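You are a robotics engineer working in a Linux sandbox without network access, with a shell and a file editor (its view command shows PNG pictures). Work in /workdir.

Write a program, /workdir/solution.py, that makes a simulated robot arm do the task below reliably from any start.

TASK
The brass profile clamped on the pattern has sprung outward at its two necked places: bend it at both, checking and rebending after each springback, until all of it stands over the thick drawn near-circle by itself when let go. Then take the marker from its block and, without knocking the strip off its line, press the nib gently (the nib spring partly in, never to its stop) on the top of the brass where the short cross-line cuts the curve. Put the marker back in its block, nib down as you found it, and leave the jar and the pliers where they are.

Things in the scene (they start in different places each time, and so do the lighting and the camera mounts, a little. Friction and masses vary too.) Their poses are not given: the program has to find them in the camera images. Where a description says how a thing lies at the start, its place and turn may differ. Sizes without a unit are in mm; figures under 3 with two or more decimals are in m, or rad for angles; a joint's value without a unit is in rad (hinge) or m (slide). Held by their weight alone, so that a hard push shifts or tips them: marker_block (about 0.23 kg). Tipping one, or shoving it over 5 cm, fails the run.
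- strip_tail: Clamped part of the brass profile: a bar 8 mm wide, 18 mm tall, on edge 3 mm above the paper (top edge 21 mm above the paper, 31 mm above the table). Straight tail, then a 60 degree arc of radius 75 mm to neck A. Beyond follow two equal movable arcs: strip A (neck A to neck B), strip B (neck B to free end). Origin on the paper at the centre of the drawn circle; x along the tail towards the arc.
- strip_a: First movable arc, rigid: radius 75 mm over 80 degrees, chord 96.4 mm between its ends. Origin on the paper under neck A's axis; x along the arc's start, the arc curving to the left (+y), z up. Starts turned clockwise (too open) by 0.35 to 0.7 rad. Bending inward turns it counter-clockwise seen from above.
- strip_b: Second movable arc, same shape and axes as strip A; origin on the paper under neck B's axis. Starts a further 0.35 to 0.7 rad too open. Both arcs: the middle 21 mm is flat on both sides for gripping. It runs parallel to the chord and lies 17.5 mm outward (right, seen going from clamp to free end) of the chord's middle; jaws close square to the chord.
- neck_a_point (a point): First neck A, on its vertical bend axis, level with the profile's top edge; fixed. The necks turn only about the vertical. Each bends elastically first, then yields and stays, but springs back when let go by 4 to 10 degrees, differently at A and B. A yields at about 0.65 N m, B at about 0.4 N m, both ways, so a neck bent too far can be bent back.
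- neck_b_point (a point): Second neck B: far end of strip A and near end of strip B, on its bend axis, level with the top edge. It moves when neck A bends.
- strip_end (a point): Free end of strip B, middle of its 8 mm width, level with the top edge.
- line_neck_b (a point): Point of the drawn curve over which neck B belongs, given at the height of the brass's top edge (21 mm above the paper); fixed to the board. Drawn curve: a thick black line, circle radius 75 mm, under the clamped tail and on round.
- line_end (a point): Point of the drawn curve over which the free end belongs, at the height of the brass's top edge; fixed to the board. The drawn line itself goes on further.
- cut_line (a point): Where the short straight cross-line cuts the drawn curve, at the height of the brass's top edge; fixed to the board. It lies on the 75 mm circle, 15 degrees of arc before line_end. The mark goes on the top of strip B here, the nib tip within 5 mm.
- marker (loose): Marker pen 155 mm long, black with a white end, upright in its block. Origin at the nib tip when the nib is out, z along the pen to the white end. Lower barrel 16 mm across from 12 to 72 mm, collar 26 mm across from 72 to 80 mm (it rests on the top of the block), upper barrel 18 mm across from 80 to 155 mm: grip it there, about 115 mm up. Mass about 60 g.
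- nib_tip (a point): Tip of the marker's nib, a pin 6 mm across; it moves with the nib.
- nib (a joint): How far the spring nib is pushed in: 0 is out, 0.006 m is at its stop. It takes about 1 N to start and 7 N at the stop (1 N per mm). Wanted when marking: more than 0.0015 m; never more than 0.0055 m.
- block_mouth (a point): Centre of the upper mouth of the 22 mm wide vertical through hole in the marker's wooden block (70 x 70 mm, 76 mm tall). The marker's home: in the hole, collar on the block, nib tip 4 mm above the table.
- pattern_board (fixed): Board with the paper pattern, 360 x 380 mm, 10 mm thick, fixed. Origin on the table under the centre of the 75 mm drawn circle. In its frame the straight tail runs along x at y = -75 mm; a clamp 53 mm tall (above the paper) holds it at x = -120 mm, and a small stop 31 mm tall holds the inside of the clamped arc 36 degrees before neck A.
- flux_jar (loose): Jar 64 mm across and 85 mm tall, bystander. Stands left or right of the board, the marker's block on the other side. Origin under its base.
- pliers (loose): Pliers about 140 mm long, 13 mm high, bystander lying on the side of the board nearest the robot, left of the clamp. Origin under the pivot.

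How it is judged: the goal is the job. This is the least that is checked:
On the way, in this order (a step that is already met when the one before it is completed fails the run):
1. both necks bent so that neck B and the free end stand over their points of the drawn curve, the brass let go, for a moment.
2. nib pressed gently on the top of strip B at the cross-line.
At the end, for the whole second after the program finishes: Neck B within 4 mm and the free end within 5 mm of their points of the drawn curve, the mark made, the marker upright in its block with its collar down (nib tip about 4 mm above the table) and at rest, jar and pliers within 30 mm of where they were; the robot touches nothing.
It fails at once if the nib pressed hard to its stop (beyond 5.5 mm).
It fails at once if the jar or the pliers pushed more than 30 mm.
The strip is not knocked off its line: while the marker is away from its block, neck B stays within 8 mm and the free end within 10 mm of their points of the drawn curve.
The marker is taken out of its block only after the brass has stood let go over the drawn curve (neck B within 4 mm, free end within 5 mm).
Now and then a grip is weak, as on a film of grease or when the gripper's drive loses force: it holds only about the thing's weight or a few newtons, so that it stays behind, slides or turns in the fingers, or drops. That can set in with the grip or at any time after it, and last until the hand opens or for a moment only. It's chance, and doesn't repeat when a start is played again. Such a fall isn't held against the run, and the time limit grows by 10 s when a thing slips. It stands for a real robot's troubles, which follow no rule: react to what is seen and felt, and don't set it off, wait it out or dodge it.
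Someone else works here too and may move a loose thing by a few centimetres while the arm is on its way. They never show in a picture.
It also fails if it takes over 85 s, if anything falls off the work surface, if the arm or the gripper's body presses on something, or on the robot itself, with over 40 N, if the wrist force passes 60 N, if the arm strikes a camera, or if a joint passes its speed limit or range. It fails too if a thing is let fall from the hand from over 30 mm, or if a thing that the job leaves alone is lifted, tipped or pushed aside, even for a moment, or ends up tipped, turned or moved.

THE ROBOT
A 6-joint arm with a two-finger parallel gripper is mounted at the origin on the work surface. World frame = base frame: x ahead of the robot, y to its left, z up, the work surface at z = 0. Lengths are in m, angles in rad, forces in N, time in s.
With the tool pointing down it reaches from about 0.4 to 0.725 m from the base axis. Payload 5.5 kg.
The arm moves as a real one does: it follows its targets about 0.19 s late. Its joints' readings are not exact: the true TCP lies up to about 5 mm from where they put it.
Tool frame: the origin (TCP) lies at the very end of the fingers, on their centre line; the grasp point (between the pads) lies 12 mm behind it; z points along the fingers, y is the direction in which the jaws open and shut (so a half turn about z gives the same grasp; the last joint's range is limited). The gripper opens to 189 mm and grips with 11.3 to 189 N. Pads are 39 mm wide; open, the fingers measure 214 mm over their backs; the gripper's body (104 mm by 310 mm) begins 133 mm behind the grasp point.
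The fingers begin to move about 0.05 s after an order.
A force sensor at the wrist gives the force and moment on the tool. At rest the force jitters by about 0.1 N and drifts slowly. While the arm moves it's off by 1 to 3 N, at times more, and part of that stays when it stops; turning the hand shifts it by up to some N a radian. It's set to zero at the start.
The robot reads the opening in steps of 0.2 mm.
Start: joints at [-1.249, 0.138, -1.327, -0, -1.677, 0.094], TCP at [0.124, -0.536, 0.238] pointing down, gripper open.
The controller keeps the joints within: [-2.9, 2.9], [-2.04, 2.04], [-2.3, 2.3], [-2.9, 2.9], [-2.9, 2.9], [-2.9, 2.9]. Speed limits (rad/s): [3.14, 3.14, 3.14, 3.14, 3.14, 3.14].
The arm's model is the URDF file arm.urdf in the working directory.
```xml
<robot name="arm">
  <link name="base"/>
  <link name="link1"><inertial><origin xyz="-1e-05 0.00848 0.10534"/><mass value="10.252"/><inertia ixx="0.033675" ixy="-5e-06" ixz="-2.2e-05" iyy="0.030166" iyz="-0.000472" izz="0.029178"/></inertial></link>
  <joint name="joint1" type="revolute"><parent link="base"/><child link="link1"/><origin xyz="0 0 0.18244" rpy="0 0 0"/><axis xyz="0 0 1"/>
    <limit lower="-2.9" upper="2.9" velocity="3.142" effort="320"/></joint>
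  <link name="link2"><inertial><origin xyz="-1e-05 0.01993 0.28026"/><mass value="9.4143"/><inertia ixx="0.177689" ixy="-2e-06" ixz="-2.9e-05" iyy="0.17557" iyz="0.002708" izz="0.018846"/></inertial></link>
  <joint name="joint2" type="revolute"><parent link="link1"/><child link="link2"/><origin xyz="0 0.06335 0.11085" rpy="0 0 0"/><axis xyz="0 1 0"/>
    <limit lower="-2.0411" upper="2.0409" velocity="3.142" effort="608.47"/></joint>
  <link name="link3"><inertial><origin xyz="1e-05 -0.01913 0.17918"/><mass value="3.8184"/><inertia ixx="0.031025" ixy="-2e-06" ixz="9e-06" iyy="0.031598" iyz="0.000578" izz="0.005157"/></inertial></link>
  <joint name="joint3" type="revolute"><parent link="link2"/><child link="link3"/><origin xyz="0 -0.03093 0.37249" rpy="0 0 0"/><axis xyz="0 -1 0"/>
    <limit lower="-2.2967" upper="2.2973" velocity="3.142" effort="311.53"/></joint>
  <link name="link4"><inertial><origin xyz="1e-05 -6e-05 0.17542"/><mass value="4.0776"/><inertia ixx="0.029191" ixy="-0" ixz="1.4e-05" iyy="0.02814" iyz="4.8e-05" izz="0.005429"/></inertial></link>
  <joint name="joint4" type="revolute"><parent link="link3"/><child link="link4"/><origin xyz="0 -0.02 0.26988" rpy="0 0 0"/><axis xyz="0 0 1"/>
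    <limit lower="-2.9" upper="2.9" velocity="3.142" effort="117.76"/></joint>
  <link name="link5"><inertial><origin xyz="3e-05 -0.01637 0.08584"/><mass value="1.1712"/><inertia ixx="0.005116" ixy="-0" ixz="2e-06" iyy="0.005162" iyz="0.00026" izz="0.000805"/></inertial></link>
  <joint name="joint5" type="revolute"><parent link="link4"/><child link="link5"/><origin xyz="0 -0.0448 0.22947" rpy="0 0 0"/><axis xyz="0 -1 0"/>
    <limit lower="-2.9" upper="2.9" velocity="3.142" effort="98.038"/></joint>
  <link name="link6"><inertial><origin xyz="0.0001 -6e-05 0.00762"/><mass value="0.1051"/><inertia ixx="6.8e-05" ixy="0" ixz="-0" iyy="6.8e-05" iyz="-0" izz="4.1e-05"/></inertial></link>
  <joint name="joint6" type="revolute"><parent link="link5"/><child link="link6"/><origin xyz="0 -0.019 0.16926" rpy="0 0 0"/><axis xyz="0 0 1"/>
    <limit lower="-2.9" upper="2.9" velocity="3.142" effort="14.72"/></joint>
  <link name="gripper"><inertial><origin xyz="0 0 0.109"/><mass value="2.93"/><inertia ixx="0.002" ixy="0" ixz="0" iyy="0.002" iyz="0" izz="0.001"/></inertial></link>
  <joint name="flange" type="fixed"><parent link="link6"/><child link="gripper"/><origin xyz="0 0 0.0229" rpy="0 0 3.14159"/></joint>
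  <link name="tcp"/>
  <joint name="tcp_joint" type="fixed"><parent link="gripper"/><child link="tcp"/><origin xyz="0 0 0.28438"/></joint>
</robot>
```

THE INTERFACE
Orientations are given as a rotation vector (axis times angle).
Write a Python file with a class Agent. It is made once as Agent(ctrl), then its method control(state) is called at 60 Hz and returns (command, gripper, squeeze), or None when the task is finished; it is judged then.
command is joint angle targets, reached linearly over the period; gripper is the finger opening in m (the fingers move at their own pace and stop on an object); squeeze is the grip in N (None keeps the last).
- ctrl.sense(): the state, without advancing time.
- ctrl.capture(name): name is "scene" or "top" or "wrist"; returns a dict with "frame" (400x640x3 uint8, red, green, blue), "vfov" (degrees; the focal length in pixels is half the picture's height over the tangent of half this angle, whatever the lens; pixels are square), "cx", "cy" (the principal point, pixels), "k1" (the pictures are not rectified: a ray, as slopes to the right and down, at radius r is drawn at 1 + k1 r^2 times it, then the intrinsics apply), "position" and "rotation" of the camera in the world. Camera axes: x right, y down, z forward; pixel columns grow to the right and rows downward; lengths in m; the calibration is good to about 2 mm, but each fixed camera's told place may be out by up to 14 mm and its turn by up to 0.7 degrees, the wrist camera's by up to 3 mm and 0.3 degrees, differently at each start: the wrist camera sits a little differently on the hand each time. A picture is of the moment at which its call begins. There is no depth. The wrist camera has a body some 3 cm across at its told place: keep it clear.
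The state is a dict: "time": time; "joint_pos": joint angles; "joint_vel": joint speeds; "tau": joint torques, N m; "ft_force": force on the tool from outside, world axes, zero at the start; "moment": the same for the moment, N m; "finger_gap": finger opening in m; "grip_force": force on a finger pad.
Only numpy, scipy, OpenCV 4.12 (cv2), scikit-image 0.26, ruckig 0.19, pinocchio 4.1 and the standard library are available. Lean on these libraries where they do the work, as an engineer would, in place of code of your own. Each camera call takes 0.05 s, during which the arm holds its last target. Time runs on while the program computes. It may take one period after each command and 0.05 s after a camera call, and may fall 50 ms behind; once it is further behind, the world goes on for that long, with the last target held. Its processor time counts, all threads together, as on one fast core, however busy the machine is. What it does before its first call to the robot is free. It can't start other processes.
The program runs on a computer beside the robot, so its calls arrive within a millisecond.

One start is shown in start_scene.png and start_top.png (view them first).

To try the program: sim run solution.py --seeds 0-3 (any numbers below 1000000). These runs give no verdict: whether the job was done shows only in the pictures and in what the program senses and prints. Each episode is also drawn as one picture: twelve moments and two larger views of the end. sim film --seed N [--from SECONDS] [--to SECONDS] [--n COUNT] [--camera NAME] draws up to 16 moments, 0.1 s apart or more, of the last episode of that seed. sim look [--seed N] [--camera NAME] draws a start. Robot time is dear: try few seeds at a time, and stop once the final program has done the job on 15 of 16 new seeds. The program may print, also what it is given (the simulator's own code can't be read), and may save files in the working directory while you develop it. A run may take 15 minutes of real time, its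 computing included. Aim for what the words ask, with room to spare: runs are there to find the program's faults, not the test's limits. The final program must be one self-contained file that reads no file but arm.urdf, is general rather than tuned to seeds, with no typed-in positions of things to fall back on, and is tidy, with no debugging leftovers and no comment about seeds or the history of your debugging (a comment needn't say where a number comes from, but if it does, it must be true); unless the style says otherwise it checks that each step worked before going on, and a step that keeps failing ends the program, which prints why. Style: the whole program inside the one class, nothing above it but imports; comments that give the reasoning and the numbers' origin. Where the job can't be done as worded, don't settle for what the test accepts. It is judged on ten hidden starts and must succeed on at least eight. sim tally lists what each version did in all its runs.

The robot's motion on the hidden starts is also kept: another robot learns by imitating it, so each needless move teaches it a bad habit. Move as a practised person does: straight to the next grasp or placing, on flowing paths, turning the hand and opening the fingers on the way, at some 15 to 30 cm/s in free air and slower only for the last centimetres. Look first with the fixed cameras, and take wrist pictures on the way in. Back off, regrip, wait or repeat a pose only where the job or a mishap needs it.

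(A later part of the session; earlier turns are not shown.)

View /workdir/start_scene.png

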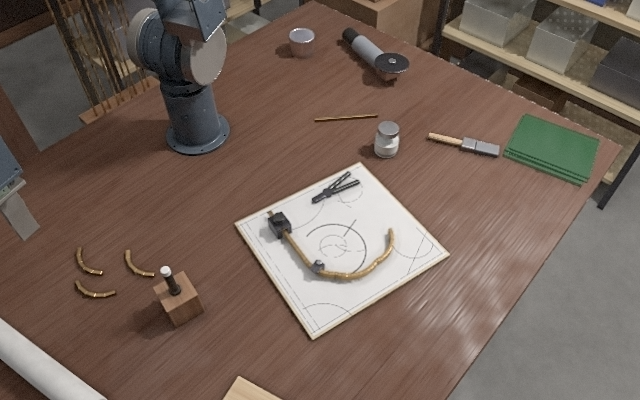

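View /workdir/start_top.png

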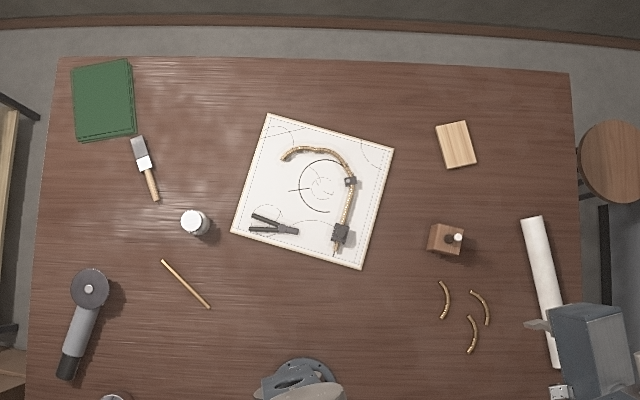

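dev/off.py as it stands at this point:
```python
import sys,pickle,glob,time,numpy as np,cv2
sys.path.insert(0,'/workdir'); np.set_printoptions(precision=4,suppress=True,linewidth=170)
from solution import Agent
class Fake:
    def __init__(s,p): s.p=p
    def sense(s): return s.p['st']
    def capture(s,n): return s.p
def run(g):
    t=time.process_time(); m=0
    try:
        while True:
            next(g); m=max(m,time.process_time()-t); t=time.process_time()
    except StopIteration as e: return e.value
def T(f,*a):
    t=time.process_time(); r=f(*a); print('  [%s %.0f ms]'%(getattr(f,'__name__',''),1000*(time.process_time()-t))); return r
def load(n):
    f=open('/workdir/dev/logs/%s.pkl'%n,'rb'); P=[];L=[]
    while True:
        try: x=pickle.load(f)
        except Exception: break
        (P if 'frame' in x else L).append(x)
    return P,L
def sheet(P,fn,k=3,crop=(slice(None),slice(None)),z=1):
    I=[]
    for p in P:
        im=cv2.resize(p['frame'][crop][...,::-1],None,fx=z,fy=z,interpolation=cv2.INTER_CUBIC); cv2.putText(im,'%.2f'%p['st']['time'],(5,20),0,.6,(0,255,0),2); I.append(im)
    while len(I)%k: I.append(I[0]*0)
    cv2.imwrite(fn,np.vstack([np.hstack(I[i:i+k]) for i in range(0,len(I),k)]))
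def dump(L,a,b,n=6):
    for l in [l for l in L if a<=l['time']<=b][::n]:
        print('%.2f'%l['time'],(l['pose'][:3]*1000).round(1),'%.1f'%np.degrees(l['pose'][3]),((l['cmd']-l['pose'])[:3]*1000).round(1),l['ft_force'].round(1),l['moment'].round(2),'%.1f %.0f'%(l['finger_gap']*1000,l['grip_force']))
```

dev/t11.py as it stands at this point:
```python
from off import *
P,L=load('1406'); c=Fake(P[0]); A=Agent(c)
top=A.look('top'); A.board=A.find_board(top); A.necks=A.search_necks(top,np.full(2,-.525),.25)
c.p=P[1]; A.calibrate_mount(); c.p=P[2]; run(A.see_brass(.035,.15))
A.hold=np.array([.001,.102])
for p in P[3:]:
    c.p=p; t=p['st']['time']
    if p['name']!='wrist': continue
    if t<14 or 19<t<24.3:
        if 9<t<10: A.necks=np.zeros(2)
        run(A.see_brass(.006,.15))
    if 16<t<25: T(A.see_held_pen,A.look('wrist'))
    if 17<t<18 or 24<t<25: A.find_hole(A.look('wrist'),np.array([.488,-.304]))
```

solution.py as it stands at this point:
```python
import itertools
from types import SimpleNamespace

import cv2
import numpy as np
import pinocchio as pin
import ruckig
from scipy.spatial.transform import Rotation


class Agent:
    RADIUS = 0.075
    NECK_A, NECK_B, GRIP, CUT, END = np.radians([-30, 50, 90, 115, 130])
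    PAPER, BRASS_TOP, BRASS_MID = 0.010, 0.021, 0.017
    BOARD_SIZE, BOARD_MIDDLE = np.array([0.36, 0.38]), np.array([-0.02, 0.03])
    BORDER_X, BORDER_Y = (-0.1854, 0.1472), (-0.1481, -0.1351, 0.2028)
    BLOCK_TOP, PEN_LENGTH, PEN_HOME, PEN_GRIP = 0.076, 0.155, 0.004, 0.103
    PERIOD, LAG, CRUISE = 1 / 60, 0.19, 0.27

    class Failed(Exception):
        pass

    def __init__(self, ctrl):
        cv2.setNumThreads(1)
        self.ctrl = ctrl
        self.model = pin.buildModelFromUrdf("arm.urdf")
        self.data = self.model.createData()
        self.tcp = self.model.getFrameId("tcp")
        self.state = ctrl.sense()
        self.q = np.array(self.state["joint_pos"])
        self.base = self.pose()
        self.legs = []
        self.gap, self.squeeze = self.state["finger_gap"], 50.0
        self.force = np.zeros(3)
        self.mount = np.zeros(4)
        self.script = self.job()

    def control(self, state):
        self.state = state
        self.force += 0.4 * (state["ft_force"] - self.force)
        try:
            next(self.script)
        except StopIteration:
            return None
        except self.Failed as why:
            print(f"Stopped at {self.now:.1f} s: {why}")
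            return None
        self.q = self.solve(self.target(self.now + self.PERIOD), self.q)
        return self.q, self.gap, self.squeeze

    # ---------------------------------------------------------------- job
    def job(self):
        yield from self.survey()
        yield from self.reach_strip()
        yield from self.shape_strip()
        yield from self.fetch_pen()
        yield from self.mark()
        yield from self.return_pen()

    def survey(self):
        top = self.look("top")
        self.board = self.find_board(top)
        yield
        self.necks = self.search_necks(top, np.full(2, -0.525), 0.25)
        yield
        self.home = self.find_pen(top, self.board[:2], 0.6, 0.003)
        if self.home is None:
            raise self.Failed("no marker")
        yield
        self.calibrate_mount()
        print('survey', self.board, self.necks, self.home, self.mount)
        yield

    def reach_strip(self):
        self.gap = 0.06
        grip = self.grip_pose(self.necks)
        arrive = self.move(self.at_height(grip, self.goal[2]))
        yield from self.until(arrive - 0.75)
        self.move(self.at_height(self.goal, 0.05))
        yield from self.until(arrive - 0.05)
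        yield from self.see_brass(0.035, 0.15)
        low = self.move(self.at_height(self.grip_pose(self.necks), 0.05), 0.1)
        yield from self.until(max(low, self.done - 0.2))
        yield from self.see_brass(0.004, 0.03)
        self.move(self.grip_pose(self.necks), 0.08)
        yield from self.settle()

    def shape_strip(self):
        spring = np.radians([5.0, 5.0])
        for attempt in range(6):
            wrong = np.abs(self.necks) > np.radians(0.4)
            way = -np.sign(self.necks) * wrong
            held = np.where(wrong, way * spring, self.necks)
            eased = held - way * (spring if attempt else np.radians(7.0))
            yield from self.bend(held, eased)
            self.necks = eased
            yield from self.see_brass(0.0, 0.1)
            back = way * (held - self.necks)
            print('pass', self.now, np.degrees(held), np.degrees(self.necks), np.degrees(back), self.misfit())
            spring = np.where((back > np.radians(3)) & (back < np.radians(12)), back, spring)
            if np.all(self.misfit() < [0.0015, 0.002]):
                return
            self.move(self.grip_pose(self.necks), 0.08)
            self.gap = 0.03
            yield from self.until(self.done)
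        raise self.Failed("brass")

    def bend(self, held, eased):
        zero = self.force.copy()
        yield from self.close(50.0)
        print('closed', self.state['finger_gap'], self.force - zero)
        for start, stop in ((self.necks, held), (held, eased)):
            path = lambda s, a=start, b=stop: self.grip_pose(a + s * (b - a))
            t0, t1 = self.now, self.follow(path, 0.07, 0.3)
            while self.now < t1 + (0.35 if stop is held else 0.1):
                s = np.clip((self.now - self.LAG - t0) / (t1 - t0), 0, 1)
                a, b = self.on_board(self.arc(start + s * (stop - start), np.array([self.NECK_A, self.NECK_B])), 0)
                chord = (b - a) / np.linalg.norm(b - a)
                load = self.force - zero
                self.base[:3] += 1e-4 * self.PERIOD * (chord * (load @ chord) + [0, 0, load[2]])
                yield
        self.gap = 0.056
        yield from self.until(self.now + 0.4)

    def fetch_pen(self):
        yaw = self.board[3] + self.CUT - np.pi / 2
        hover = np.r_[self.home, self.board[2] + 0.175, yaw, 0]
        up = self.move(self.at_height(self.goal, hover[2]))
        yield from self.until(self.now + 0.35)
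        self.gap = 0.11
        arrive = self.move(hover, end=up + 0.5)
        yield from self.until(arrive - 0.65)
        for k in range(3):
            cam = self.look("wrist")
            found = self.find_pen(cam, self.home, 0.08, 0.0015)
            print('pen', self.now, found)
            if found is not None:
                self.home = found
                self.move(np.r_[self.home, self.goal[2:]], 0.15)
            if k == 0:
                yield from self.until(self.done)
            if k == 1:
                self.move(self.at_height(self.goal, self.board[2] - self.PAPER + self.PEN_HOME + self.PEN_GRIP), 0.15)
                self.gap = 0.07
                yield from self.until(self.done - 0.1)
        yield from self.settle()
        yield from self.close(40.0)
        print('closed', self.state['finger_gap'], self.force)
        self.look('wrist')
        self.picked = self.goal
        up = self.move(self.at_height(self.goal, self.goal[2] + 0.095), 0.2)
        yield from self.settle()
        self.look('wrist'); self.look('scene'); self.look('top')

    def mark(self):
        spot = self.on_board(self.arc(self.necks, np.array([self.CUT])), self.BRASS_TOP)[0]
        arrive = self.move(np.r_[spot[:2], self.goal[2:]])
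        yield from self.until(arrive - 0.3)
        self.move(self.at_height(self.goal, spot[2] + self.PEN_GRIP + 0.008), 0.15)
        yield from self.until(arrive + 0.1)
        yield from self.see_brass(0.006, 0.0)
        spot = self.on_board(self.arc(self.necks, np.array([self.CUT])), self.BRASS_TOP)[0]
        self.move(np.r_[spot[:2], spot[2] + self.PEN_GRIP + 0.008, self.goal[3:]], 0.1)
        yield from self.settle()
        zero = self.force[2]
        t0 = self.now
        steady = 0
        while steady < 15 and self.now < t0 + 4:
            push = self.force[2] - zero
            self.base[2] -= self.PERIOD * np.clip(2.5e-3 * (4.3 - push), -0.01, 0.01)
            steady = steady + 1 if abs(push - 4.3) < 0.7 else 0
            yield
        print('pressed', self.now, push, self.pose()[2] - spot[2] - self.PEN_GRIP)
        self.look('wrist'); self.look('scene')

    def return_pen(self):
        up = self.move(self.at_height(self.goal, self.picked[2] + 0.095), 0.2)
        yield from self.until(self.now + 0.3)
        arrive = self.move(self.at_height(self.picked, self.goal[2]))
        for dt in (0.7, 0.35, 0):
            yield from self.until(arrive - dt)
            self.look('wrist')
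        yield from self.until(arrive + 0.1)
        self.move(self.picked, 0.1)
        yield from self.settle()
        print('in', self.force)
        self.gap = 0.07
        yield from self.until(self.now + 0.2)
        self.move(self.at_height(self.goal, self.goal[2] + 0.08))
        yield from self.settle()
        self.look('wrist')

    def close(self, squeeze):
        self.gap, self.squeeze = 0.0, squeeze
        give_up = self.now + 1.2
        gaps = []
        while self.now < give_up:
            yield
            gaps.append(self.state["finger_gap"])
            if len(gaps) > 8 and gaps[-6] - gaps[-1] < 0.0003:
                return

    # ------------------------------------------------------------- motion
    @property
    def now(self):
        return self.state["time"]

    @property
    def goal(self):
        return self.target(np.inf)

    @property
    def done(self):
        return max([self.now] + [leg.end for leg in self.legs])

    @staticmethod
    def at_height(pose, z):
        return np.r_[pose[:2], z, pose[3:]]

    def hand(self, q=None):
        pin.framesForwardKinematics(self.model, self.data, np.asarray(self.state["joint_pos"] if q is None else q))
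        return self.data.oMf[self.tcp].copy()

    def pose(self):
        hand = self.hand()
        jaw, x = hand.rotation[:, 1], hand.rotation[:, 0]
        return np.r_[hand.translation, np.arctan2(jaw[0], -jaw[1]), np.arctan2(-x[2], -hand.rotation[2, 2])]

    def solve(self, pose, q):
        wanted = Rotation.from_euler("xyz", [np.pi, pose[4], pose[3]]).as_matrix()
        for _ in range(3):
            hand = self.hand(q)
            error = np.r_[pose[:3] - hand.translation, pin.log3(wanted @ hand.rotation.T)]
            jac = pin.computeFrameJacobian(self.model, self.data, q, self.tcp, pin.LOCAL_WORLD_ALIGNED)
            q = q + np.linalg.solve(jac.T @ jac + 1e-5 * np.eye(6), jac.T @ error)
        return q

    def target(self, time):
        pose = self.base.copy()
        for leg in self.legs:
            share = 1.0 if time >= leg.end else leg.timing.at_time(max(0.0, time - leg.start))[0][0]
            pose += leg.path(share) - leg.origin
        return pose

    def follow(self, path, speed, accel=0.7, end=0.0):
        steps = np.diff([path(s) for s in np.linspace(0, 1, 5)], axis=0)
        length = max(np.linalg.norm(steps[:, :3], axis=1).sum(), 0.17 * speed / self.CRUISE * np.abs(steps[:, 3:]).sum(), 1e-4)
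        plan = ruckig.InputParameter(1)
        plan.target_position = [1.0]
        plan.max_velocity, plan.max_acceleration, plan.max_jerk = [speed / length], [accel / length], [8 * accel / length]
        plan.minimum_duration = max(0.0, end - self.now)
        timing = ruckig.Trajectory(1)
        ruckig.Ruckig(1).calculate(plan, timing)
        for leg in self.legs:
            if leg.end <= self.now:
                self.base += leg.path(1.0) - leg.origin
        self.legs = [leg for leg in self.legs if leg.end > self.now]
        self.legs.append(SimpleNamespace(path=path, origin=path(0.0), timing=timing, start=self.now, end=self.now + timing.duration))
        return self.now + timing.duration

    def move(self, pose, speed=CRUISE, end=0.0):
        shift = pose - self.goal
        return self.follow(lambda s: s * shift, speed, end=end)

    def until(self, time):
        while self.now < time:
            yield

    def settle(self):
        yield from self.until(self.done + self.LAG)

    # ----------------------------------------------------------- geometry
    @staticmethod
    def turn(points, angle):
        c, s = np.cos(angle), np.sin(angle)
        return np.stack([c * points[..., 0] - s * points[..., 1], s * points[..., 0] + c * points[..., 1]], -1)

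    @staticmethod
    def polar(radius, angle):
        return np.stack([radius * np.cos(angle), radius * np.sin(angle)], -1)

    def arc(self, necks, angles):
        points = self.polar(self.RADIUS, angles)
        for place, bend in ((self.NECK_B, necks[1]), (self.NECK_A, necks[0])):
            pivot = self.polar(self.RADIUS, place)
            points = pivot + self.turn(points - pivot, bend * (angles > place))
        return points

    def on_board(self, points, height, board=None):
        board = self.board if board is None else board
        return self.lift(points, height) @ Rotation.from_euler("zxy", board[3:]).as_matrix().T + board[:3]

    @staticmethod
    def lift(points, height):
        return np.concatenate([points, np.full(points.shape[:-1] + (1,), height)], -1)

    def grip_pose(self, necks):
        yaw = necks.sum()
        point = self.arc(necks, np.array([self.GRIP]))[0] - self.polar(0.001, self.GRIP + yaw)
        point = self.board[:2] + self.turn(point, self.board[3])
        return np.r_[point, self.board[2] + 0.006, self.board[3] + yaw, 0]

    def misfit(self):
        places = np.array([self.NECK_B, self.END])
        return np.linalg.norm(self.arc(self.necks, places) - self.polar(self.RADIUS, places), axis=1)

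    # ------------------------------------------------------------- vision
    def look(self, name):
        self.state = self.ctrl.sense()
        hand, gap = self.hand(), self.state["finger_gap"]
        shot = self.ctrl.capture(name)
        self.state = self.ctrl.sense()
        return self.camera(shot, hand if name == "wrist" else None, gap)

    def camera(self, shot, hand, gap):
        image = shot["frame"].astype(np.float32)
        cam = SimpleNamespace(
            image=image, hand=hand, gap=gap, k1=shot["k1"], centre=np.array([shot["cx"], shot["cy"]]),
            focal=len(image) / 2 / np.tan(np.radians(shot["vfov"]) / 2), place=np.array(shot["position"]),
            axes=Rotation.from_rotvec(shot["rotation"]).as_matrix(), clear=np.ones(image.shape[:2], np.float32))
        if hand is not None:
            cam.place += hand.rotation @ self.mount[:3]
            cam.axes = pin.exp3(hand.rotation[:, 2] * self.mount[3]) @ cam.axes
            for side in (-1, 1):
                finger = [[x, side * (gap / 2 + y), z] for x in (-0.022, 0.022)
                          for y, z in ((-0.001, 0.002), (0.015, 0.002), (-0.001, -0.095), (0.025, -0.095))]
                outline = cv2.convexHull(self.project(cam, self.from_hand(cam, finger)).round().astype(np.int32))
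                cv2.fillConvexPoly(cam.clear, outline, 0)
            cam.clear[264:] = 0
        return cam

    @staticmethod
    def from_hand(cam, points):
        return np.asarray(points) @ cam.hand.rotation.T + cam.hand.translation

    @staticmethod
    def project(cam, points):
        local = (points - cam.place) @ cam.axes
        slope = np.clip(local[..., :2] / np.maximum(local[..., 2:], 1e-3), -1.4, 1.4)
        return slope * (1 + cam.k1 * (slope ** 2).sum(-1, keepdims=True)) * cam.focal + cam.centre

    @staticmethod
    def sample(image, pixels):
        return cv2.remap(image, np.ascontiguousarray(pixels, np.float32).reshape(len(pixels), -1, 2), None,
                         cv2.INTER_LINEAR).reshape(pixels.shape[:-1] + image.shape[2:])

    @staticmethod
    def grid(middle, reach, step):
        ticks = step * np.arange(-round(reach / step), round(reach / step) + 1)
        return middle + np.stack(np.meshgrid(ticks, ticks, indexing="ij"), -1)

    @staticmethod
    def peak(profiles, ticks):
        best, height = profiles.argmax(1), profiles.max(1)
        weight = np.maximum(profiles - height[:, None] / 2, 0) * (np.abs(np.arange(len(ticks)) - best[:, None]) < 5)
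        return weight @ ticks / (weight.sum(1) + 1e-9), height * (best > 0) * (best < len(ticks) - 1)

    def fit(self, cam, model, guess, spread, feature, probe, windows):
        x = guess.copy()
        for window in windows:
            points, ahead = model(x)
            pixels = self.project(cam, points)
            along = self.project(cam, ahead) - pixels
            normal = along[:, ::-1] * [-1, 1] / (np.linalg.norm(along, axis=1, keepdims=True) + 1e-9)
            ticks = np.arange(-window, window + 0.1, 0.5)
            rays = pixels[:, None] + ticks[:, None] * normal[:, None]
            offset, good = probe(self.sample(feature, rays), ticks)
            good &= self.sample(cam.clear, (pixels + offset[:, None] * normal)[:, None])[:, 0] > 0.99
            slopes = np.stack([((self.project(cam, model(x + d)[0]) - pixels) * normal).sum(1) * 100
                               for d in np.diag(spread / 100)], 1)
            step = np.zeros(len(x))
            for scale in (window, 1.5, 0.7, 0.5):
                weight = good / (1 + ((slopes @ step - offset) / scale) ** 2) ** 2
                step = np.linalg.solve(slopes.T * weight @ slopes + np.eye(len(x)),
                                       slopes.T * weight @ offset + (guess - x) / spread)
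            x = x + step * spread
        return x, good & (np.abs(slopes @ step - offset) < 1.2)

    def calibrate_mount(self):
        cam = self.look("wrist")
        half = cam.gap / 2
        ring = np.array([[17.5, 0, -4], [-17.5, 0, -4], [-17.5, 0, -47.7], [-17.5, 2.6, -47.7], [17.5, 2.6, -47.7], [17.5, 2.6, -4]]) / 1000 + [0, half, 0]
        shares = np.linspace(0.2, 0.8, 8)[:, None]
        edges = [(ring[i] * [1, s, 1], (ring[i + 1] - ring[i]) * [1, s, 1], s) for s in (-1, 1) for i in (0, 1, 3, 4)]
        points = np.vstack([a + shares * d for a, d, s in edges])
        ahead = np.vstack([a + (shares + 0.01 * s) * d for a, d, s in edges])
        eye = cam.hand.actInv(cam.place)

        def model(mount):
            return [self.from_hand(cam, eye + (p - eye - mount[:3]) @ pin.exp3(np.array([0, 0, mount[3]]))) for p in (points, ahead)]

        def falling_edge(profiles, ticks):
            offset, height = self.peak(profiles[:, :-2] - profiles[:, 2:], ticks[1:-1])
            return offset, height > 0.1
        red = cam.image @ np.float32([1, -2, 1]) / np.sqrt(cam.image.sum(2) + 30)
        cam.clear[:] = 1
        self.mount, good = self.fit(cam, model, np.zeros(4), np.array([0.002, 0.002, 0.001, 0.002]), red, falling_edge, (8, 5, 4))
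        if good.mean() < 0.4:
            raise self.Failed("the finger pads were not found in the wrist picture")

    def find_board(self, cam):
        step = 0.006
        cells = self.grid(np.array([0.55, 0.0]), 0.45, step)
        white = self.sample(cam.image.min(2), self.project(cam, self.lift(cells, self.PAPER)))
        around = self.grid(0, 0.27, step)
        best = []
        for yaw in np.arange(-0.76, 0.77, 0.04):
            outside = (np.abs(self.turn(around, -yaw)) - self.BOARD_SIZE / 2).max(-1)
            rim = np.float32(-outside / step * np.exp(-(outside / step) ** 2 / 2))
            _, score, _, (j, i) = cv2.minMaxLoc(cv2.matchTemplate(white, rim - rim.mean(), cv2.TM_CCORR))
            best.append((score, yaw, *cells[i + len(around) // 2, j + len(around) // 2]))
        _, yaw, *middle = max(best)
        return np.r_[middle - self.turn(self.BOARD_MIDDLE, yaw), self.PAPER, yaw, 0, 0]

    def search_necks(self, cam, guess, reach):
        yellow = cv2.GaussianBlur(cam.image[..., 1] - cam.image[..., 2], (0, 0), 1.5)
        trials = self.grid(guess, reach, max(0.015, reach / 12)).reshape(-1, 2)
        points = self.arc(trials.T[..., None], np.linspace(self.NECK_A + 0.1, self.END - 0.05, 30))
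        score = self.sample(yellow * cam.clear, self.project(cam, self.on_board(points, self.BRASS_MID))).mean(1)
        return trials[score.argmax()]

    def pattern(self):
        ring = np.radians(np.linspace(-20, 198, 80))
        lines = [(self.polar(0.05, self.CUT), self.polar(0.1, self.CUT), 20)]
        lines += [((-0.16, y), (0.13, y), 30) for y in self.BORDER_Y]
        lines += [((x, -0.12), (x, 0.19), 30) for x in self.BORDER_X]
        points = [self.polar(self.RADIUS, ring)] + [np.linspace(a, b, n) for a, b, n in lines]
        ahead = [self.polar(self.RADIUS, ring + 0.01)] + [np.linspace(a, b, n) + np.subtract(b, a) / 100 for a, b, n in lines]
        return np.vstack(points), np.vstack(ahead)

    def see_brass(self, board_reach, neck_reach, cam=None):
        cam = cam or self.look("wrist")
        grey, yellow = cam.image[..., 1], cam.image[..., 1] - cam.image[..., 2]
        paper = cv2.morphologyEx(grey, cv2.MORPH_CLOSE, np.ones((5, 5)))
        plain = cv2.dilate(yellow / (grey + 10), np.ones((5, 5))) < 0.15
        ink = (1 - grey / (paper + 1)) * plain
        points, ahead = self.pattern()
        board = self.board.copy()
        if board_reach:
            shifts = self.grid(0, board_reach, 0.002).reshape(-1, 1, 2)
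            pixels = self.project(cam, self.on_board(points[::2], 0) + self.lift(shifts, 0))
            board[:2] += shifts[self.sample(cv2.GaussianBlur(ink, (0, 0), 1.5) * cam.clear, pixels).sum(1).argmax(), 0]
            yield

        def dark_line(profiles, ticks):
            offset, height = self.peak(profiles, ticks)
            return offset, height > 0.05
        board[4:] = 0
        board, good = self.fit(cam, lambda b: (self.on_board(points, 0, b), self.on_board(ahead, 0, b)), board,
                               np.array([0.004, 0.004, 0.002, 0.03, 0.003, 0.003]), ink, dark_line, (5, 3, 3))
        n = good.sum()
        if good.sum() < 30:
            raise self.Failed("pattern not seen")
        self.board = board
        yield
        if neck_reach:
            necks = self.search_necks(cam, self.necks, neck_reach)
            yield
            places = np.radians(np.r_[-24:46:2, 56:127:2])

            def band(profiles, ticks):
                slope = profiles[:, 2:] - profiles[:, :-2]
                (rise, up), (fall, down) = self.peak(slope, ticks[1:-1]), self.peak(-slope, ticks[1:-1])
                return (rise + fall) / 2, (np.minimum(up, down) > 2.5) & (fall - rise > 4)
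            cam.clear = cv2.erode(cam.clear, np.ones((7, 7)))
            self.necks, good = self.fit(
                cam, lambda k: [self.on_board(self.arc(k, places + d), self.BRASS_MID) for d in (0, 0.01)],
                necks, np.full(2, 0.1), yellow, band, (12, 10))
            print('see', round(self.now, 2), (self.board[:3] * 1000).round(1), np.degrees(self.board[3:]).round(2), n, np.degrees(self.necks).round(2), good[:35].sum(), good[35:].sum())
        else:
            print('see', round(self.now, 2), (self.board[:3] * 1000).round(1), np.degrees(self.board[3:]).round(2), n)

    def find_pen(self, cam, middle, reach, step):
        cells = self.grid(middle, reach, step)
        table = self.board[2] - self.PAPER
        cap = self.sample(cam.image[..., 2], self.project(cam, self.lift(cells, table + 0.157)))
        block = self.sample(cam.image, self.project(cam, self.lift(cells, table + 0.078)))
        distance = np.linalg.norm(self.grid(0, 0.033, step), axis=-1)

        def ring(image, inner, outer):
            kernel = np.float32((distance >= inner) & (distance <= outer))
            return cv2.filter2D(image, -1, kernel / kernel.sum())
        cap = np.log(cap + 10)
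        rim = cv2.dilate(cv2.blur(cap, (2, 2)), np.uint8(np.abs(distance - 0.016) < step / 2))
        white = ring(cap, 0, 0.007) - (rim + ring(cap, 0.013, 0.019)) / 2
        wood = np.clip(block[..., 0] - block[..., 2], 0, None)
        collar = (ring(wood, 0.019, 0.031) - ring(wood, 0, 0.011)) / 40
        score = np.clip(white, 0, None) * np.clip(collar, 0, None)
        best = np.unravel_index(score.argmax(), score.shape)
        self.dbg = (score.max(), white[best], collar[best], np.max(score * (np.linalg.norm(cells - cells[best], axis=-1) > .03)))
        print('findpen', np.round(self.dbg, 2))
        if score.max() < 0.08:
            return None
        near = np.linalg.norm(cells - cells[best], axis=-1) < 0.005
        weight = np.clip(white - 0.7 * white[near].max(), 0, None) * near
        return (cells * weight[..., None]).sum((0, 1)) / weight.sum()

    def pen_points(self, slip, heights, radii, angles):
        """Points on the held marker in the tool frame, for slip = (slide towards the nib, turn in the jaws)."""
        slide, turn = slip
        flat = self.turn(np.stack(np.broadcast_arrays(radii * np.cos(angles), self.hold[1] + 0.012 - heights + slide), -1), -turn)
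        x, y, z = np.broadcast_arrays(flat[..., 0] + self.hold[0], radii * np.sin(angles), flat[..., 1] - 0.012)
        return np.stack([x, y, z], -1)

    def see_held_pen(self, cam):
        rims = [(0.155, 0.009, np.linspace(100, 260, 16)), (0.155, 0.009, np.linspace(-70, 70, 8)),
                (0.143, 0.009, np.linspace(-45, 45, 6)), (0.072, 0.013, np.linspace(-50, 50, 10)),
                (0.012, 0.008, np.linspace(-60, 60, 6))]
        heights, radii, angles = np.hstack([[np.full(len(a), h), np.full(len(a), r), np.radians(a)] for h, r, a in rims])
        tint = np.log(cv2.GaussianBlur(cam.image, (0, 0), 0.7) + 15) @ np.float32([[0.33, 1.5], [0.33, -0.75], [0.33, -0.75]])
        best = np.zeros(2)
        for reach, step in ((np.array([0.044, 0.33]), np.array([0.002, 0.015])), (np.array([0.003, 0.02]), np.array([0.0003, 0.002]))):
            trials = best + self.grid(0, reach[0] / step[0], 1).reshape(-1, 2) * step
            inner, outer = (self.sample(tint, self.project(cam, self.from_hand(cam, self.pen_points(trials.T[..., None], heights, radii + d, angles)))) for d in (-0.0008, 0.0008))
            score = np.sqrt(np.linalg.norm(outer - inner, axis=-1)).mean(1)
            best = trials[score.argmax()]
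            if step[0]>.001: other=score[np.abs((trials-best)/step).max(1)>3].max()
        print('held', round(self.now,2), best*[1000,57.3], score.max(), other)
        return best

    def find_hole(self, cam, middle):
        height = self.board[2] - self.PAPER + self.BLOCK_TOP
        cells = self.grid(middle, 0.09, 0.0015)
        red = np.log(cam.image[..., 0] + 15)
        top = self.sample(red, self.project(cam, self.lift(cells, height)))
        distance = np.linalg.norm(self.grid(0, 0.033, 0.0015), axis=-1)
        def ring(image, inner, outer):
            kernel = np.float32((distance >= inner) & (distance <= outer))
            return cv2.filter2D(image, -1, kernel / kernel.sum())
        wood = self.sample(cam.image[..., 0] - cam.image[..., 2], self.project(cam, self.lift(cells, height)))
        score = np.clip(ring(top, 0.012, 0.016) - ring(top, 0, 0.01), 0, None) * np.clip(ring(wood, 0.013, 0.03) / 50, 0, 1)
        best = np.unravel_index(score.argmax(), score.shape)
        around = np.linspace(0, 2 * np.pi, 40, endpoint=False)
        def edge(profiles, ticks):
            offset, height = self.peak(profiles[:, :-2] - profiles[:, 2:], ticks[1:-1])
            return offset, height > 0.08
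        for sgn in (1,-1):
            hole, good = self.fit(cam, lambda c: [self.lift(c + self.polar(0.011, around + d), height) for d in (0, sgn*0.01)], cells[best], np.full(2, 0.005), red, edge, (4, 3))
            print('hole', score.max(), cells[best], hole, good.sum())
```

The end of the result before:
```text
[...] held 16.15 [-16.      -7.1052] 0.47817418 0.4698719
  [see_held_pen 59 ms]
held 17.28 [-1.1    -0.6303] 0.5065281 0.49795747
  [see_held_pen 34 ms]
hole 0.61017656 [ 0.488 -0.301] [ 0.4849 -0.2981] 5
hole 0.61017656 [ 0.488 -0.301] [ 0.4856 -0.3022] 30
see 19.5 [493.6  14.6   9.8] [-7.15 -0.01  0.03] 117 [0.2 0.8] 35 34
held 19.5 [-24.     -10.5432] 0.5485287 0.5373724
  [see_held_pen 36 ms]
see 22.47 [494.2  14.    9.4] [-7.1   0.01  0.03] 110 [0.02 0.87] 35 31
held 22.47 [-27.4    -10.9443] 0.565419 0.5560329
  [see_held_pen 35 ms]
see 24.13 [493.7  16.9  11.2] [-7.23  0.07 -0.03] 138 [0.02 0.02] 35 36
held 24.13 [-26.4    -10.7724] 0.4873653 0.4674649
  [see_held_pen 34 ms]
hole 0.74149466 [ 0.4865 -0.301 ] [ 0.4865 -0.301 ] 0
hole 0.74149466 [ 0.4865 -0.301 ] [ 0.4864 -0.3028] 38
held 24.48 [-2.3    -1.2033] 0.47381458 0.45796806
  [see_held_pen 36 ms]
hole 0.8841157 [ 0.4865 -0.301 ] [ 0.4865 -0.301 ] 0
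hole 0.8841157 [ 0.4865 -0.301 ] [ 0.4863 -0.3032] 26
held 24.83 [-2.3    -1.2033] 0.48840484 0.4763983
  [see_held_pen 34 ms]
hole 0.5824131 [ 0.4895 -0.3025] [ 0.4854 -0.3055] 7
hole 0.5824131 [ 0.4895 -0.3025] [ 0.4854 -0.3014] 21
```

```bash
cd /workdir; cp solution.py dev/v1.py; python - <<'E'
s=open('solution.py').read()
head=s[:s.index("    # ---------------------------------------------------------------- job")]
motion=s[s.index("    # ------------------------------------------------------------- motion"):s.index("    def find_pen(")]
head=head.replace('''    class Failed(Exception):
        pass
''','''    class Failed(Exception):
        pass

    class Slipped(Exception):
        pass
''').replace("self.mount = np.zeros(4)\n","self.mount = np.zeros(4)\n        self.pen, self.marked = None, False\n").replace("BLOCK_TOP, PEN_LENGTH, PEN_HOME, PEN_GRIP = 0.076, 0.155, 0.004, 0.103","BLOCK_TOP, PEN_LENGTH, PEN_HOME, PEN_GRIP, GRASP = 0.076, 0.155, 0.004, 0.115, 0.012")
job='''    # ---------------------------------------------------------------- job
    def job(self):
        yield from self.survey()
        yield from self.shape_strip()
        for _ in range(4):
            try:
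                if not self.marked:
                    yield from self.take_pen()
                    yield from self.mark()
                yield from self.stow_pen()
            except self.Slipped as what:
                print(f"{self.now:.1f} s: {what}")
                yield from self.recover_pen()
            if self.marked:
                yield from self.withdraw()
                return
        raise self.Failed("the marker keeps slipping")

    def survey(self):
        top = self.look("top")
        self.board = self.find_board(top)
        self.necks = self.search_necks(top, np.full(2, -0.525), 0.25)
        self.home = self.find_pen(top, self.board[:2], (0.3, 0.6), 0.003)
        if self.home is None:
            raise self.Failed("no marker")
        self.calibrate_mount()
        print('survey', self.board, self.necks, self.home, self.mount*1000)
        yield

    def reach_strip(self):
        self.gap = 0.06
        for _ in range(3):
            arrive = yield from self.travel(self.grip_pose(self.necks), 0.12)
            yield from self.until(arrive - 0.8)
            self.move(self.at_height(self.goal, 0.06))
            yield from self.until(arrive - 0.08)
            if (yield from self.see_brass(0.044, 0.25)) or (yield from self.see_brass(0.044, 0.4)):
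                grip = self.grip_pose(self.necks)
                aligned = self.move(self.at_height(grip, 0.06), 0.15)
                yield from self.until(max(aligned - 0.25, self.done - 0.4))
                if (yield from self.lower(grip, 0.1)):
                    return
        raise self.Failed("could not get the fingers round strip B")

    def shape_strip(self):
        yield from self.reach_strip()
        spring, known = np.radians([5.0, 5.0]), False
        for _ in range(8):
            way = -np.sign(self.necks) * (np.abs(self.necks) > np.radians(0.4))
            held = np.where(way, way * spring, self.necks)
            eased = held - way * (spring if known else np.radians(7.0))
            whole = yield from self.bend(held, eased)
            seen = yield from self.see_brass(0.004, 0.5)
            if seen and whole:
                back = way * (held - self.necks)
                spring, known = np.where((back > np.radians(3)) & (back < np.radians(12)), back, spring), True
                print('pass', self.now, np.degrees(held), np.degrees(self.necks), np.degrees(back), self.misfit())
            if seen and np.all(self.misfit() < [0.0015, 0.002]):
                return
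            grip = self.grip_pose(self.necks)
            if seen and np.linalg.norm((grip - self.goal)[:2]) < 0.02 and abs((grip - self.goal)[3]) < 0.2:
                self.move(grip, 0.08)
                self.gap = 0.035
                yield from self.until(self.done)
            else:
                yield from self.reach_strip()
        raise self.Failed("the brass does not come to rest over the line")

    def bend(self, held, eased):
        zero = self.force.copy()
        width = yield from self.close(50.0)
        print('closed', width, self.force - zero)
        whole = 0.006 < width < 0.013
        for start, stop, dwell in ((self.necks, held, 0.35), (held, eased, 0.1)):
            if not whole:
                break
            began = self.now
            end = self.follow(lambda s, a=start, b=stop: self.grip_pose(a + s * (b - a)), 0.08, 0.3)
            while whole and self.now < end + dwell:
                self.necks = start + np.clip((self.now - self.LAG - began) / (end - began), 0, 1) * (stop - start)
                a, b = self.on_board(self.arc(self.necks, np.array([self.NECK_A, self.NECK_B])), 0)
                chord = (b - a) / np.linalg.norm(b - a)
                load = self.force - zero
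                self.base[:3] += 1e-4 * self.PERIOD * (2 * chord * (load @ chord) + [0, 0, load[2]])
                whole = np.linalg.norm(load) < 35 and abs(self.state["finger_gap"] - width) < 0.003
                yield
        if not whole:
            print(f"{self.now:.1f} s: the grip on the brass gave way")
            self.halt()
        self.gap = 0.056
        yield from self.until(self.now + 0.35)
        return whole

    def take_pen(self):
        yaw = self.board[3] + self.CUT - np.pi / 2
        height = self.table + self.PEN_HOME + self.PEN_GRIP - self.GRASP
        for _ in range(4):
            arrive = yield from self.travel(np.r_[self.home, 0, yaw, 0], self.table + 0.185, gap=0.09)
            if arrive - self.now > 0.7:
                yield from self.until(arrive - 0.65)
                if (yield from self.see_pen_in_block()):
                    self.move(np.r_[self.home, self.goal[2:]], 0.15)
            yield from self.until(self.done - 0.1)
            if not (yield from self.see_pen_in_block()):
                yield from self.search_for_block(self.see_pen_in_block)
                continue
            aligned = self.move(np.r_[self.home, self.goal[2:]], 0.15)
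            yield from self.until(aligned - 0.3)
            down = self.move(self.at_height(self.goal, height), 0.15)
            yield from self.until(down - 0.15)
            if not (yield from self.see_pen_in_block()):
                continue
            miss = np.abs(self.turn(self.home - self.goal[:2], -yaw))
            if miss[1] > 0.03:
                continue
            if np.any(miss > [0.003, 0.0015]):
                self.move(np.r_[self.home, self.goal[2:]], 0.15)
            yield from self.until(self.done)
            width = yield from self.close(40.0)
            cam = self.look("wrist")
            self.pen = self.refine_pen(cam, self.standing_pen(cam), (0, 1), 0.012)
            print('pen gripped', width, self.pen * [1000, 1000, 1000, 57.3])
            if 0.015 < width < 0.02 and abs(self.pen[0]) < 0.008:
                self.home = self.nib(cam.hand)[:2]
                return
        raise self.Failed("could not grip the marker")

    def mark(self):
        up = self.move(self.at_height(self.goal, self.goal[2] + 0.1), 0.2)
        yield from self.carry(up - 0.35)
        yield from self.check_grip()
        arrive = self.move(self.at_height(self.pen_pose(self.spot()), self.goal[2]))
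        yield from self.carry(arrive - 0.3)
        cam = self.look("wrist")
        yield from self.check_grip(cam)
        self.move(self.pen_pose(self.spot() + [0, 0, 0.03]), 0.15)
        yield from self.carry(arrive + 0.05)
        cam = self.look("wrist")
        yield from self.check_grip(cam)
        if not (yield from self.see_brass(0.006, 0.05, cam)):
            raise self.Failed("the strip is not to be seen under the marker")
        above = self.pen_pose(self.spot() + [0, 0, 0.009])
        yield from self.carry(self.move(above, 0.1) - 0.1)
        yield from self.press(self.spot()[2])

    def press(self, surface):
        readings, zero, steady, touched = [], None, 0, None
        give_up = self.now + 5
        while steady < 12:
            height = self.nib(self.hand())[2] - surface
            if height > 0.004 or len(readings) < 10:
                readings.append(self.force[2])
                zero = np.median(readings[-10:])
            push = self.force[2] - zero
            self.base[2] -= self.PERIOD * np.clip(0.003 * (4.2 - push), -0.012, 0.012)
            steady = steady + 1 if 3.5 < push < 5.2 else 0
            if height < -0.012 or self.now > give_up:
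                self.halt()
                raise self.Slipped("the nib's spring does not take up the press")
            yield from self.carry(self.now + 1e-3)
        self.marked = True
        print('pressed', self.now, zero, push, height, (self.nib(self.hand()) - self.spot()) * 1000)

    def stow_pen(self):
        for _ in range(4):
            clear = np.r_[self.home, self.table + self.BLOCK_TOP + 0.025]
            pose = self.pen_pose(clear)
            arrive = yield from self.travel(pose, pose[2], wait=self.carry)
            seen = False
            for moment in (arrive - 0.35, arrive + 0.1):
                if moment < self.now - 0.1:
                    continue
                yield from self.carry(max(moment, self.done - 0.4))
                cam = self.look("wrist")
                yield from self.see_held_pen(cam)
                seen = self.see_hole(cam)
                pose = self.pen_pose(np.r_[self.home, clear[2]])
                if np.linalg.norm(pose - self.goal) > 0.001:
                    self.move(pose, 0.15)
            if not seen:
                yield from self.search_for_block(self.see_hole)
                continue
            yield from self.carry(self.done - 0.15)
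            seated = yield from self.lower(self.pen_pose(np.r_[self.home, self.table + self.PEN_HOME + 0.001]), 0.12)
            print('stow', seated, self.nib(self.hand()))
            if seated or self.nib(self.hand())[2] < self.table + 0.02:
                self.gap, self.pen = 0.07, None
                yield from self.until(self.now + 0.2)
                return
        raise self.Failed("the marker does not go into its hole")

    def search_for_block(self, see):
        raise self.Failed("block lost")
        yield

    def recover_pen(self):
        self.look('wrist'); self.look('scene'); self.look('top')
        if self.state["finger_gap"] > 0.012:
            yield from self.stow_pen()
        else:
            self.gap, self.pen = 0.09, None
            yield from self.until(self.now + 0.6)
            self.look('wrist'); self.look('scene'); self.look('top')

    def withdraw(self):
        up = self.move(np.r_[self.goal[:2], self.table + 0.18, self.goal[3:]])
        yield from self.until(up)
        if not (yield from self.see_pen_in_block()):
            raise self.Failed("the marker does not stand in its block")
        yield from self.until(up + self.LAG)
        print('done', self.now)

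    def carry(self, time):
        while self.now < time:
            if self.state["finger_gap"] < 0.012:
                self.halt()
                raise self.Slipped("the marker has left the fingers")
            yield

    def check_grip(self, cam=None):
        if (yield from self.see_held_pen(cam or self.look("wrist"))):
            raise self.Slipped("the marker has moved in the fingers")

    def close(self, squeeze):
        self.gap, self.squeeze = 0.0, squeeze
        give_up = self.now + 1.2
        gaps = []
        while self.now < give_up and (len(gaps) < 9 or gaps[-5] - gaps[-1] > 0.0003):
            yield
            gaps.append(self.state["finger_gap"])
        return gaps[-1]

'''
motion=motion.replace('''    def settle(self):
        yield from self.until(self.done + self.LAG)
''','''    def halt(self):
        self.base, self.legs = self.pose(), []

    def travel(self, pose, height, gap=None, wait=None):
        wait, up = wait or self.until, self.now
        if self.goal[2] < height - 0.002:
            up = self.move(self.at_height(self.goal, height))
            yield from wait(min(self.now + 0.4, up - 0.1))
        self.gap = gap or self.gap
        return self.move(self.at_height(pose, self.goal[2]), end=up + 0.4 * (up > self.now))

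    def lower(self, pose, speed):
        zero = self.force[2]
        self.move(pose, speed)
        end = self.done + 0.1
        while self.now < end:
            if self.force[2] - zero > 8:
                self.halt()
                return False
            yield
        return True
''')
motion=motion.replace("self.board[2] + 0.006","self.board[2] + 0.0075")
motion=motion.replace('''    def misfit(self):''','''    @property
    def table(self):
        return self.board[2] - self.PAPER

    def spot(self):
        return self.on_board(self.arc(self.necks, np.array([self.CUT])), self.BRASS_TOP)[0]

    def pen_points(self, pen, heights=0.0, radii=0.0, angles=0.0):
        x, y, reach, turn = pen
        across, along = np.moveaxis(self.turn(np.stack(np.broadcast_arrays(radii * np.cos(angles), reach - heights), -1), -turn), -1, 0)
        return np.stack(np.broadcast_arrays(x + across, y + radii * np.sin(angles), along - self.GRASP), -1)

    def nib(self, hand):
        return hand.act(self.pen_points(self.pen))

    def pen_pose(self, nib, yaw=None):
        yaw = self.goal[3] if yaw is None else yaw
        axes = Rotation.from_euler("xyz", [np.pi, self.pen[3], yaw])
        return np.r_[nib - axes.apply(self.pen_points(self.pen)), yaw, self.pen[3]]

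    def standing_pen(self, cam):
        return np.r_[cam.hand.actInv(np.r_[self.home, self.table + self.PEN_HOME]) + [0, 0, self.GRASP], 0]

    def misfit(self):''')
motion=motion.replace('''        ticks = step * np.arange(-round(reach / step), round(reach / step) + 1)
        return middle + np.stack(np.meshgrid(ticks, ticks, indexing="ij"), -1)''','''        counts = np.round(np.broadcast_to(np.divide(reach, step), 2))
        return middle + step * np.stack(np.meshgrid(*(np.arange(-n, n + 1) for n in counts), indexing="ij"), -1)''')
motion=motion.replace("step = 0.006\n","step = 0.008\n").replace("np.arange(-0.76, 0.77, 0.04)","np.arange(-0.75, 0.76, 0.05)").replace("max(0.015, reach / 12)","0.02")
motion=motion.replace("shifts = self.grid(0, board_reach, 0.002)","shifts = self.grid(0, board_reach, max(0.002, board_reach / 15))")
motion=motion.replace('''        if good.sum() < 30:
            raise self.Failed("pattern not seen")''','''        if good.sum() < 45:
            print('pattern not seen', n)
            return False''')
i=motion.index("        if neck_reach:")
motion=motion[:i]+'''        necks = self.search_necks(cam, self.necks, neck_reach)
        yield
        places = np.radians(np.r_[-24:46:2, 56:127:2])

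        def band(profiles, ticks):
            slope = profiles[:, 2:] - profiles[:, :-2]
            (rise, up), (fall, down) = self.peak(slope, ticks[1:-1]), self.peak(-slope, ticks[1:-1])
            return (rise + fall) / 2, (np.minimum(up, down) > 2.5) & (fall - rise > 4)
        cam.clear = cv2.erode(cam.clear, np.ones((7, 7)))
        necks, good = self.fit(
            cam, lambda k: [self.on_board(self.arc(k, places + d), self.BRASS_MID) for d in (0, 0.01)],
            necks, np.full(2, 0.1), yellow, band, (12, 10))
        print('see', round(self.now, 2), (self.board[:3] * 1000).round(1), np.degrees(self.board[3:]).round(2), n, np.degrees(necks).round(2), good[:35].sum(), good[35:].sum())
        if min(good[places < self.NECK_B].sum(), good[places > self.NECK_B].sum()) < 12:
            return False
        self.necks = necks
        return True

    def ring_mean(self, image, step, inner, outer):
        distance = np.linalg.norm(self.grid(0, outer, step), axis=-1)
        kernel = np.float32((distance >= inner) & (distance <= outer))
        return cv2.filter2D(image, -1, kernel / kernel.sum())

    def find_pen(self, cam, middle, reach, step):
        cells = self.grid(middle, reach, step)
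        cap = np.log(self.sample(cam.image[..., 2], self.project(cam, self.lift(cells, self.table + 0.155))) + 10)
        wood = self.sample(cam.image[..., 0] - cam.image[..., 2], self.project(cam, self.lift(cells, self.table + 0.078)))
        circle = np.abs(np.linalg.norm(self.grid(0, 0.018, step), axis=-1) - 0.016) < step / 2
        around = (cv2.dilate(cv2.blur(cap, (2, 2)), np.uint8(circle)) + self.ring_mean(cap, step, 0.013, 0.019)) / 2
        white = self.ring_mean(cap, step, 0, 0.007) - around
        collar = (self.ring_mean(wood, step, 0.019, 0.031) - self.ring_mean(wood, step, 0, 0.011)) / 40
        score = np.clip(white, 0, None) * np.clip(collar, 0, None)
        best = np.unravel_index(score.argmax(), score.shape)
        print('findpen', round(self.now,2), np.round((score.max(), white[best], collar[best], np.max(score * (np.linalg.norm(cells - cells[best], axis=-1) > .03))), 2), cells[best])
        return cells[best] if score.max() > 0.08 else None

    def see_pen_in_block(self):
        cam = self.look("wrist")
        found = self.find_pen(cam, self.home, 0.08, 0.002)
        if found is None:
            return False
        self.home = found
        yield
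        pen = self.standing_pen(cam)
        if np.linalg.norm(pen[:2]) < 0.04:
            self.home = cam.hand.act(self.pen_points(self.refine_pen(cam, pen, (0, 1), 0.004)))[:2]
            print('   refined', self.home)
        return True

    def refine_pen(self, cam, pen, free, reach):
        rims = [(0.155, 0.009, np.linspace(80, 280, 16)), (0.155, 0.009, np.linspace(-60, 60, 6)),
                (0.143, 0.009, np.linspace(-45, 45, 6)), (0.072, 0.013, np.linspace(-50, 50, 8)),
                (0.012, 0.008, np.linspace(-60, 60, 4))]
        heights, radii, angles = np.hstack([[np.full(len(a), h), np.full(len(a), r), np.radians(a)] for h, r, a in rims])
        tint = np.log(cv2.GaussianBlur(cam.image[:290], (0, 0), 0.7) + 15) @ np.float32([[0.33, 1.5], [0.33, -0.75], [0.33, -0.75]])
        unit = np.array([1.0, 1.0, 2.0, 15.0])[list(free)]
        for span, step in ((reach, 0.001), (0.0012, 0.0002)):
            trials = np.tile(pen, (len(self.grid(0, span, step).reshape(-1, 2)), 1))
            trials[:, free] += self.grid(0, span, step).reshape(-1, 2) * unit

            def at(heights, radii, angles):
                return self.sample(tint, self.project(cam, self.from_hand(cam, self.pen_points(trials.T[..., None], heights, radii, angles))))
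            edges = np.sqrt(np.linalg.norm(at(heights, radii + 0.0008, angles) - at(heights, radii - 0.0008, angles), axis=-1))
            score = edges.mean(1) - 0.15 * at(0.079, 0.0115, np.radians([-30, -10, 10, 30]))[..., 0].mean(1)
            score -= 100 * (trials[:, 2] > 0) * (trials[:, 2] < 0.09) * (2 in free) + 0.15 * np.abs(trials[:, 3])
            pen = trials[score.argmax()]
        return pen

    def see_held_pen(self, cam):
        pen = self.refine_pen(cam, self.pen, (2, 3), 0.02)
        yield
        print('held', round(self.now, 2), (pen - self.pen) * [1000, 1000, 1000, 57.3])
        shift = np.linalg.norm(self.pen_points(pen) - self.pen_points(self.pen))
        if shift < 0.004:
            return False
        self.pen = pen
        return True

    def see_hole(self, cam):
        height, step = self.table + self.BLOCK_TOP, 0.002
        cells = self.grid(self.home, 0.09, step)
        pixels = self.project(cam, self.lift(cells, height))
        red = np.log(cam.image[..., 0] + 15)
        top, wood = self.sample(red, pixels), self.sample(cam.image[..., 0] - cam.image[..., 2], pixels)
        dark = self.ring_mean(top, step, 0.012, 0.016) - self.ring_mean(top, step, 0, 0.01)
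        score = np.clip(dark, 0, None) * np.clip(self.ring_mean(wood, step, 0.013, 0.03) / 50, 0, 1)
        best = np.unravel_index(score.argmax(), score.shape)
        around = np.linspace(2 * np.pi, 0, 40, endpoint=False)

        def edge(profiles, ticks):
            offset, height = self.peak(profiles[:, :-2] - profiles[:, 2:], ticks[1:-1])
            return offset, height > 0.08
        hole, good = self.fit(cam, lambda c: [self.lift(c + self.polar(0.011, around - d), height) for d in (0, 0.01)],
                              cells[best], np.full(2, 0.005), red, edge, (4, 3))
        print('hole', round(self.now, 2), round(score.max(), 2), cells[best], hole, good.sum(), (hole - self.home) * 1000)
        if score.max() < 0.2 or good.sum() < 14:
            return False
        self.home = hole
        return True
'''
open('solution.py','w').write(head+job+motion)
E
cat > dev/t11.py <<'E'
from off import *
P,L=load('1406'); c=Fake(P[0]); A=Agent(c)
top=A.look('top'); A.board=T(A.find_board,top); A.necks=A.search_necks(top,np.full(2,-.525),.25); A.home=T(A.find_pen,top,A.board[:2],(.3,.6),.003)
c.p=P[1]; A.calibrate_mount(); c.p=P[2]; T(run,A.see_brass(.044,.25))
for p in P[3:]:
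    c.p=p; t=p['st']['time']
    if p['name']!='wrist': continue
    if 13<t<16 or t>27: T(run,A.see_pen_in_block())
    if 16<t<17: cam=A.look('wrist'); A.pen=T(A.refine_pen,cam,A.standing_pen(cam),(0,1),.012); print(A.pen,A.nib(cam.hand))
    if 16<t<25: T(run,A.see_held_pen(A.look('wrist')))
    if 17<t<18 or 24<t<25: T(A.see_hole,A.look('wrist'))
E
python dev/t11.py
```

```text
  [find_board 208 ms]
findpen 0.0 [0.64 0.92 0.69 0.1 ] [ 0.4973 -0.3057]
  [find_pen 184 ms]
see 3.9 [495.   15.2  10.5] [-7.21 -0.01  0.05] 205 [-36.4  -38.54] 35 36
  [run 165 ms]
findpen 13.83 [0.61 1.01 0.61 0.05] [ 0.4873 -0.3017]
  [run 26 ms]
findpen 14.48 [0.37 0.58 0.64 0.02] [ 0.4853 -0.3037]
   refined [ 0.4871 -0.3033]
  [run 36 ms]
findpen 15.3 [0.24 0.36 0.67 0.02] [ 0.4891 -0.3053]
   refined [ 0.4877 -0.3037]
  [run 36 ms]
  [refine_pen 20 ms]
[0.0009 0.0007 0.1134 0.    ] [ 0.488  -0.3038  0.0045]
held 16.15 [ 0.      0.     -3.6    -2.4066]
  [run 42 ms]
held 17.28 [ 0.      0.     -0.4    -0.1719]
  [run 41 ms]
hole 17.28 0.59 [ 0.4877 -0.3017] [ 0.4854 -0.3022] 30 [-2.3353  1.4153]
  [see_hole 22 ms]
held 19.5 [ 0.      0.      0.     -1.8909]
  [run 34 ms]
held 22.47 [ 0.      0.     -0.8    -2.4066]
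  [run 44 ms]
held 24.13 [ 0.     0.    -0.8    1.719]
  [run 42 ms]
hole 24.13 0.71 [ 0.4854 -0.3002] [ 0.4862 -0.303 ] 39 [ 0.8675 -0.7726]
  [see_hole 21 ms]
held 24.48 [0.     0.     2.     3.2661]
  [run 39 ms]
hole 24.48 0.85 [ 0.4862 -0.301 ] [ 0.4862 -0.3033] 26 [-0.0439 -0.3334]
  [see_hole 21 ms]
held 24.83 [ 0.      0.     -1.6    -1.0314]
  [run 31 ms]
hole 24.83 0.57 [ 0.4882 -0.3013] [ 0.4852 -0.3013] 22 [-0.9761  2.0388]
  [see_hole 15 ms]
findpen 27.57 [0.3  0.43 0.7  0.02] [ 0.4892 -0.3033]
   refined [ 0.4884 -0.3034]
  [run 26 ms]
```

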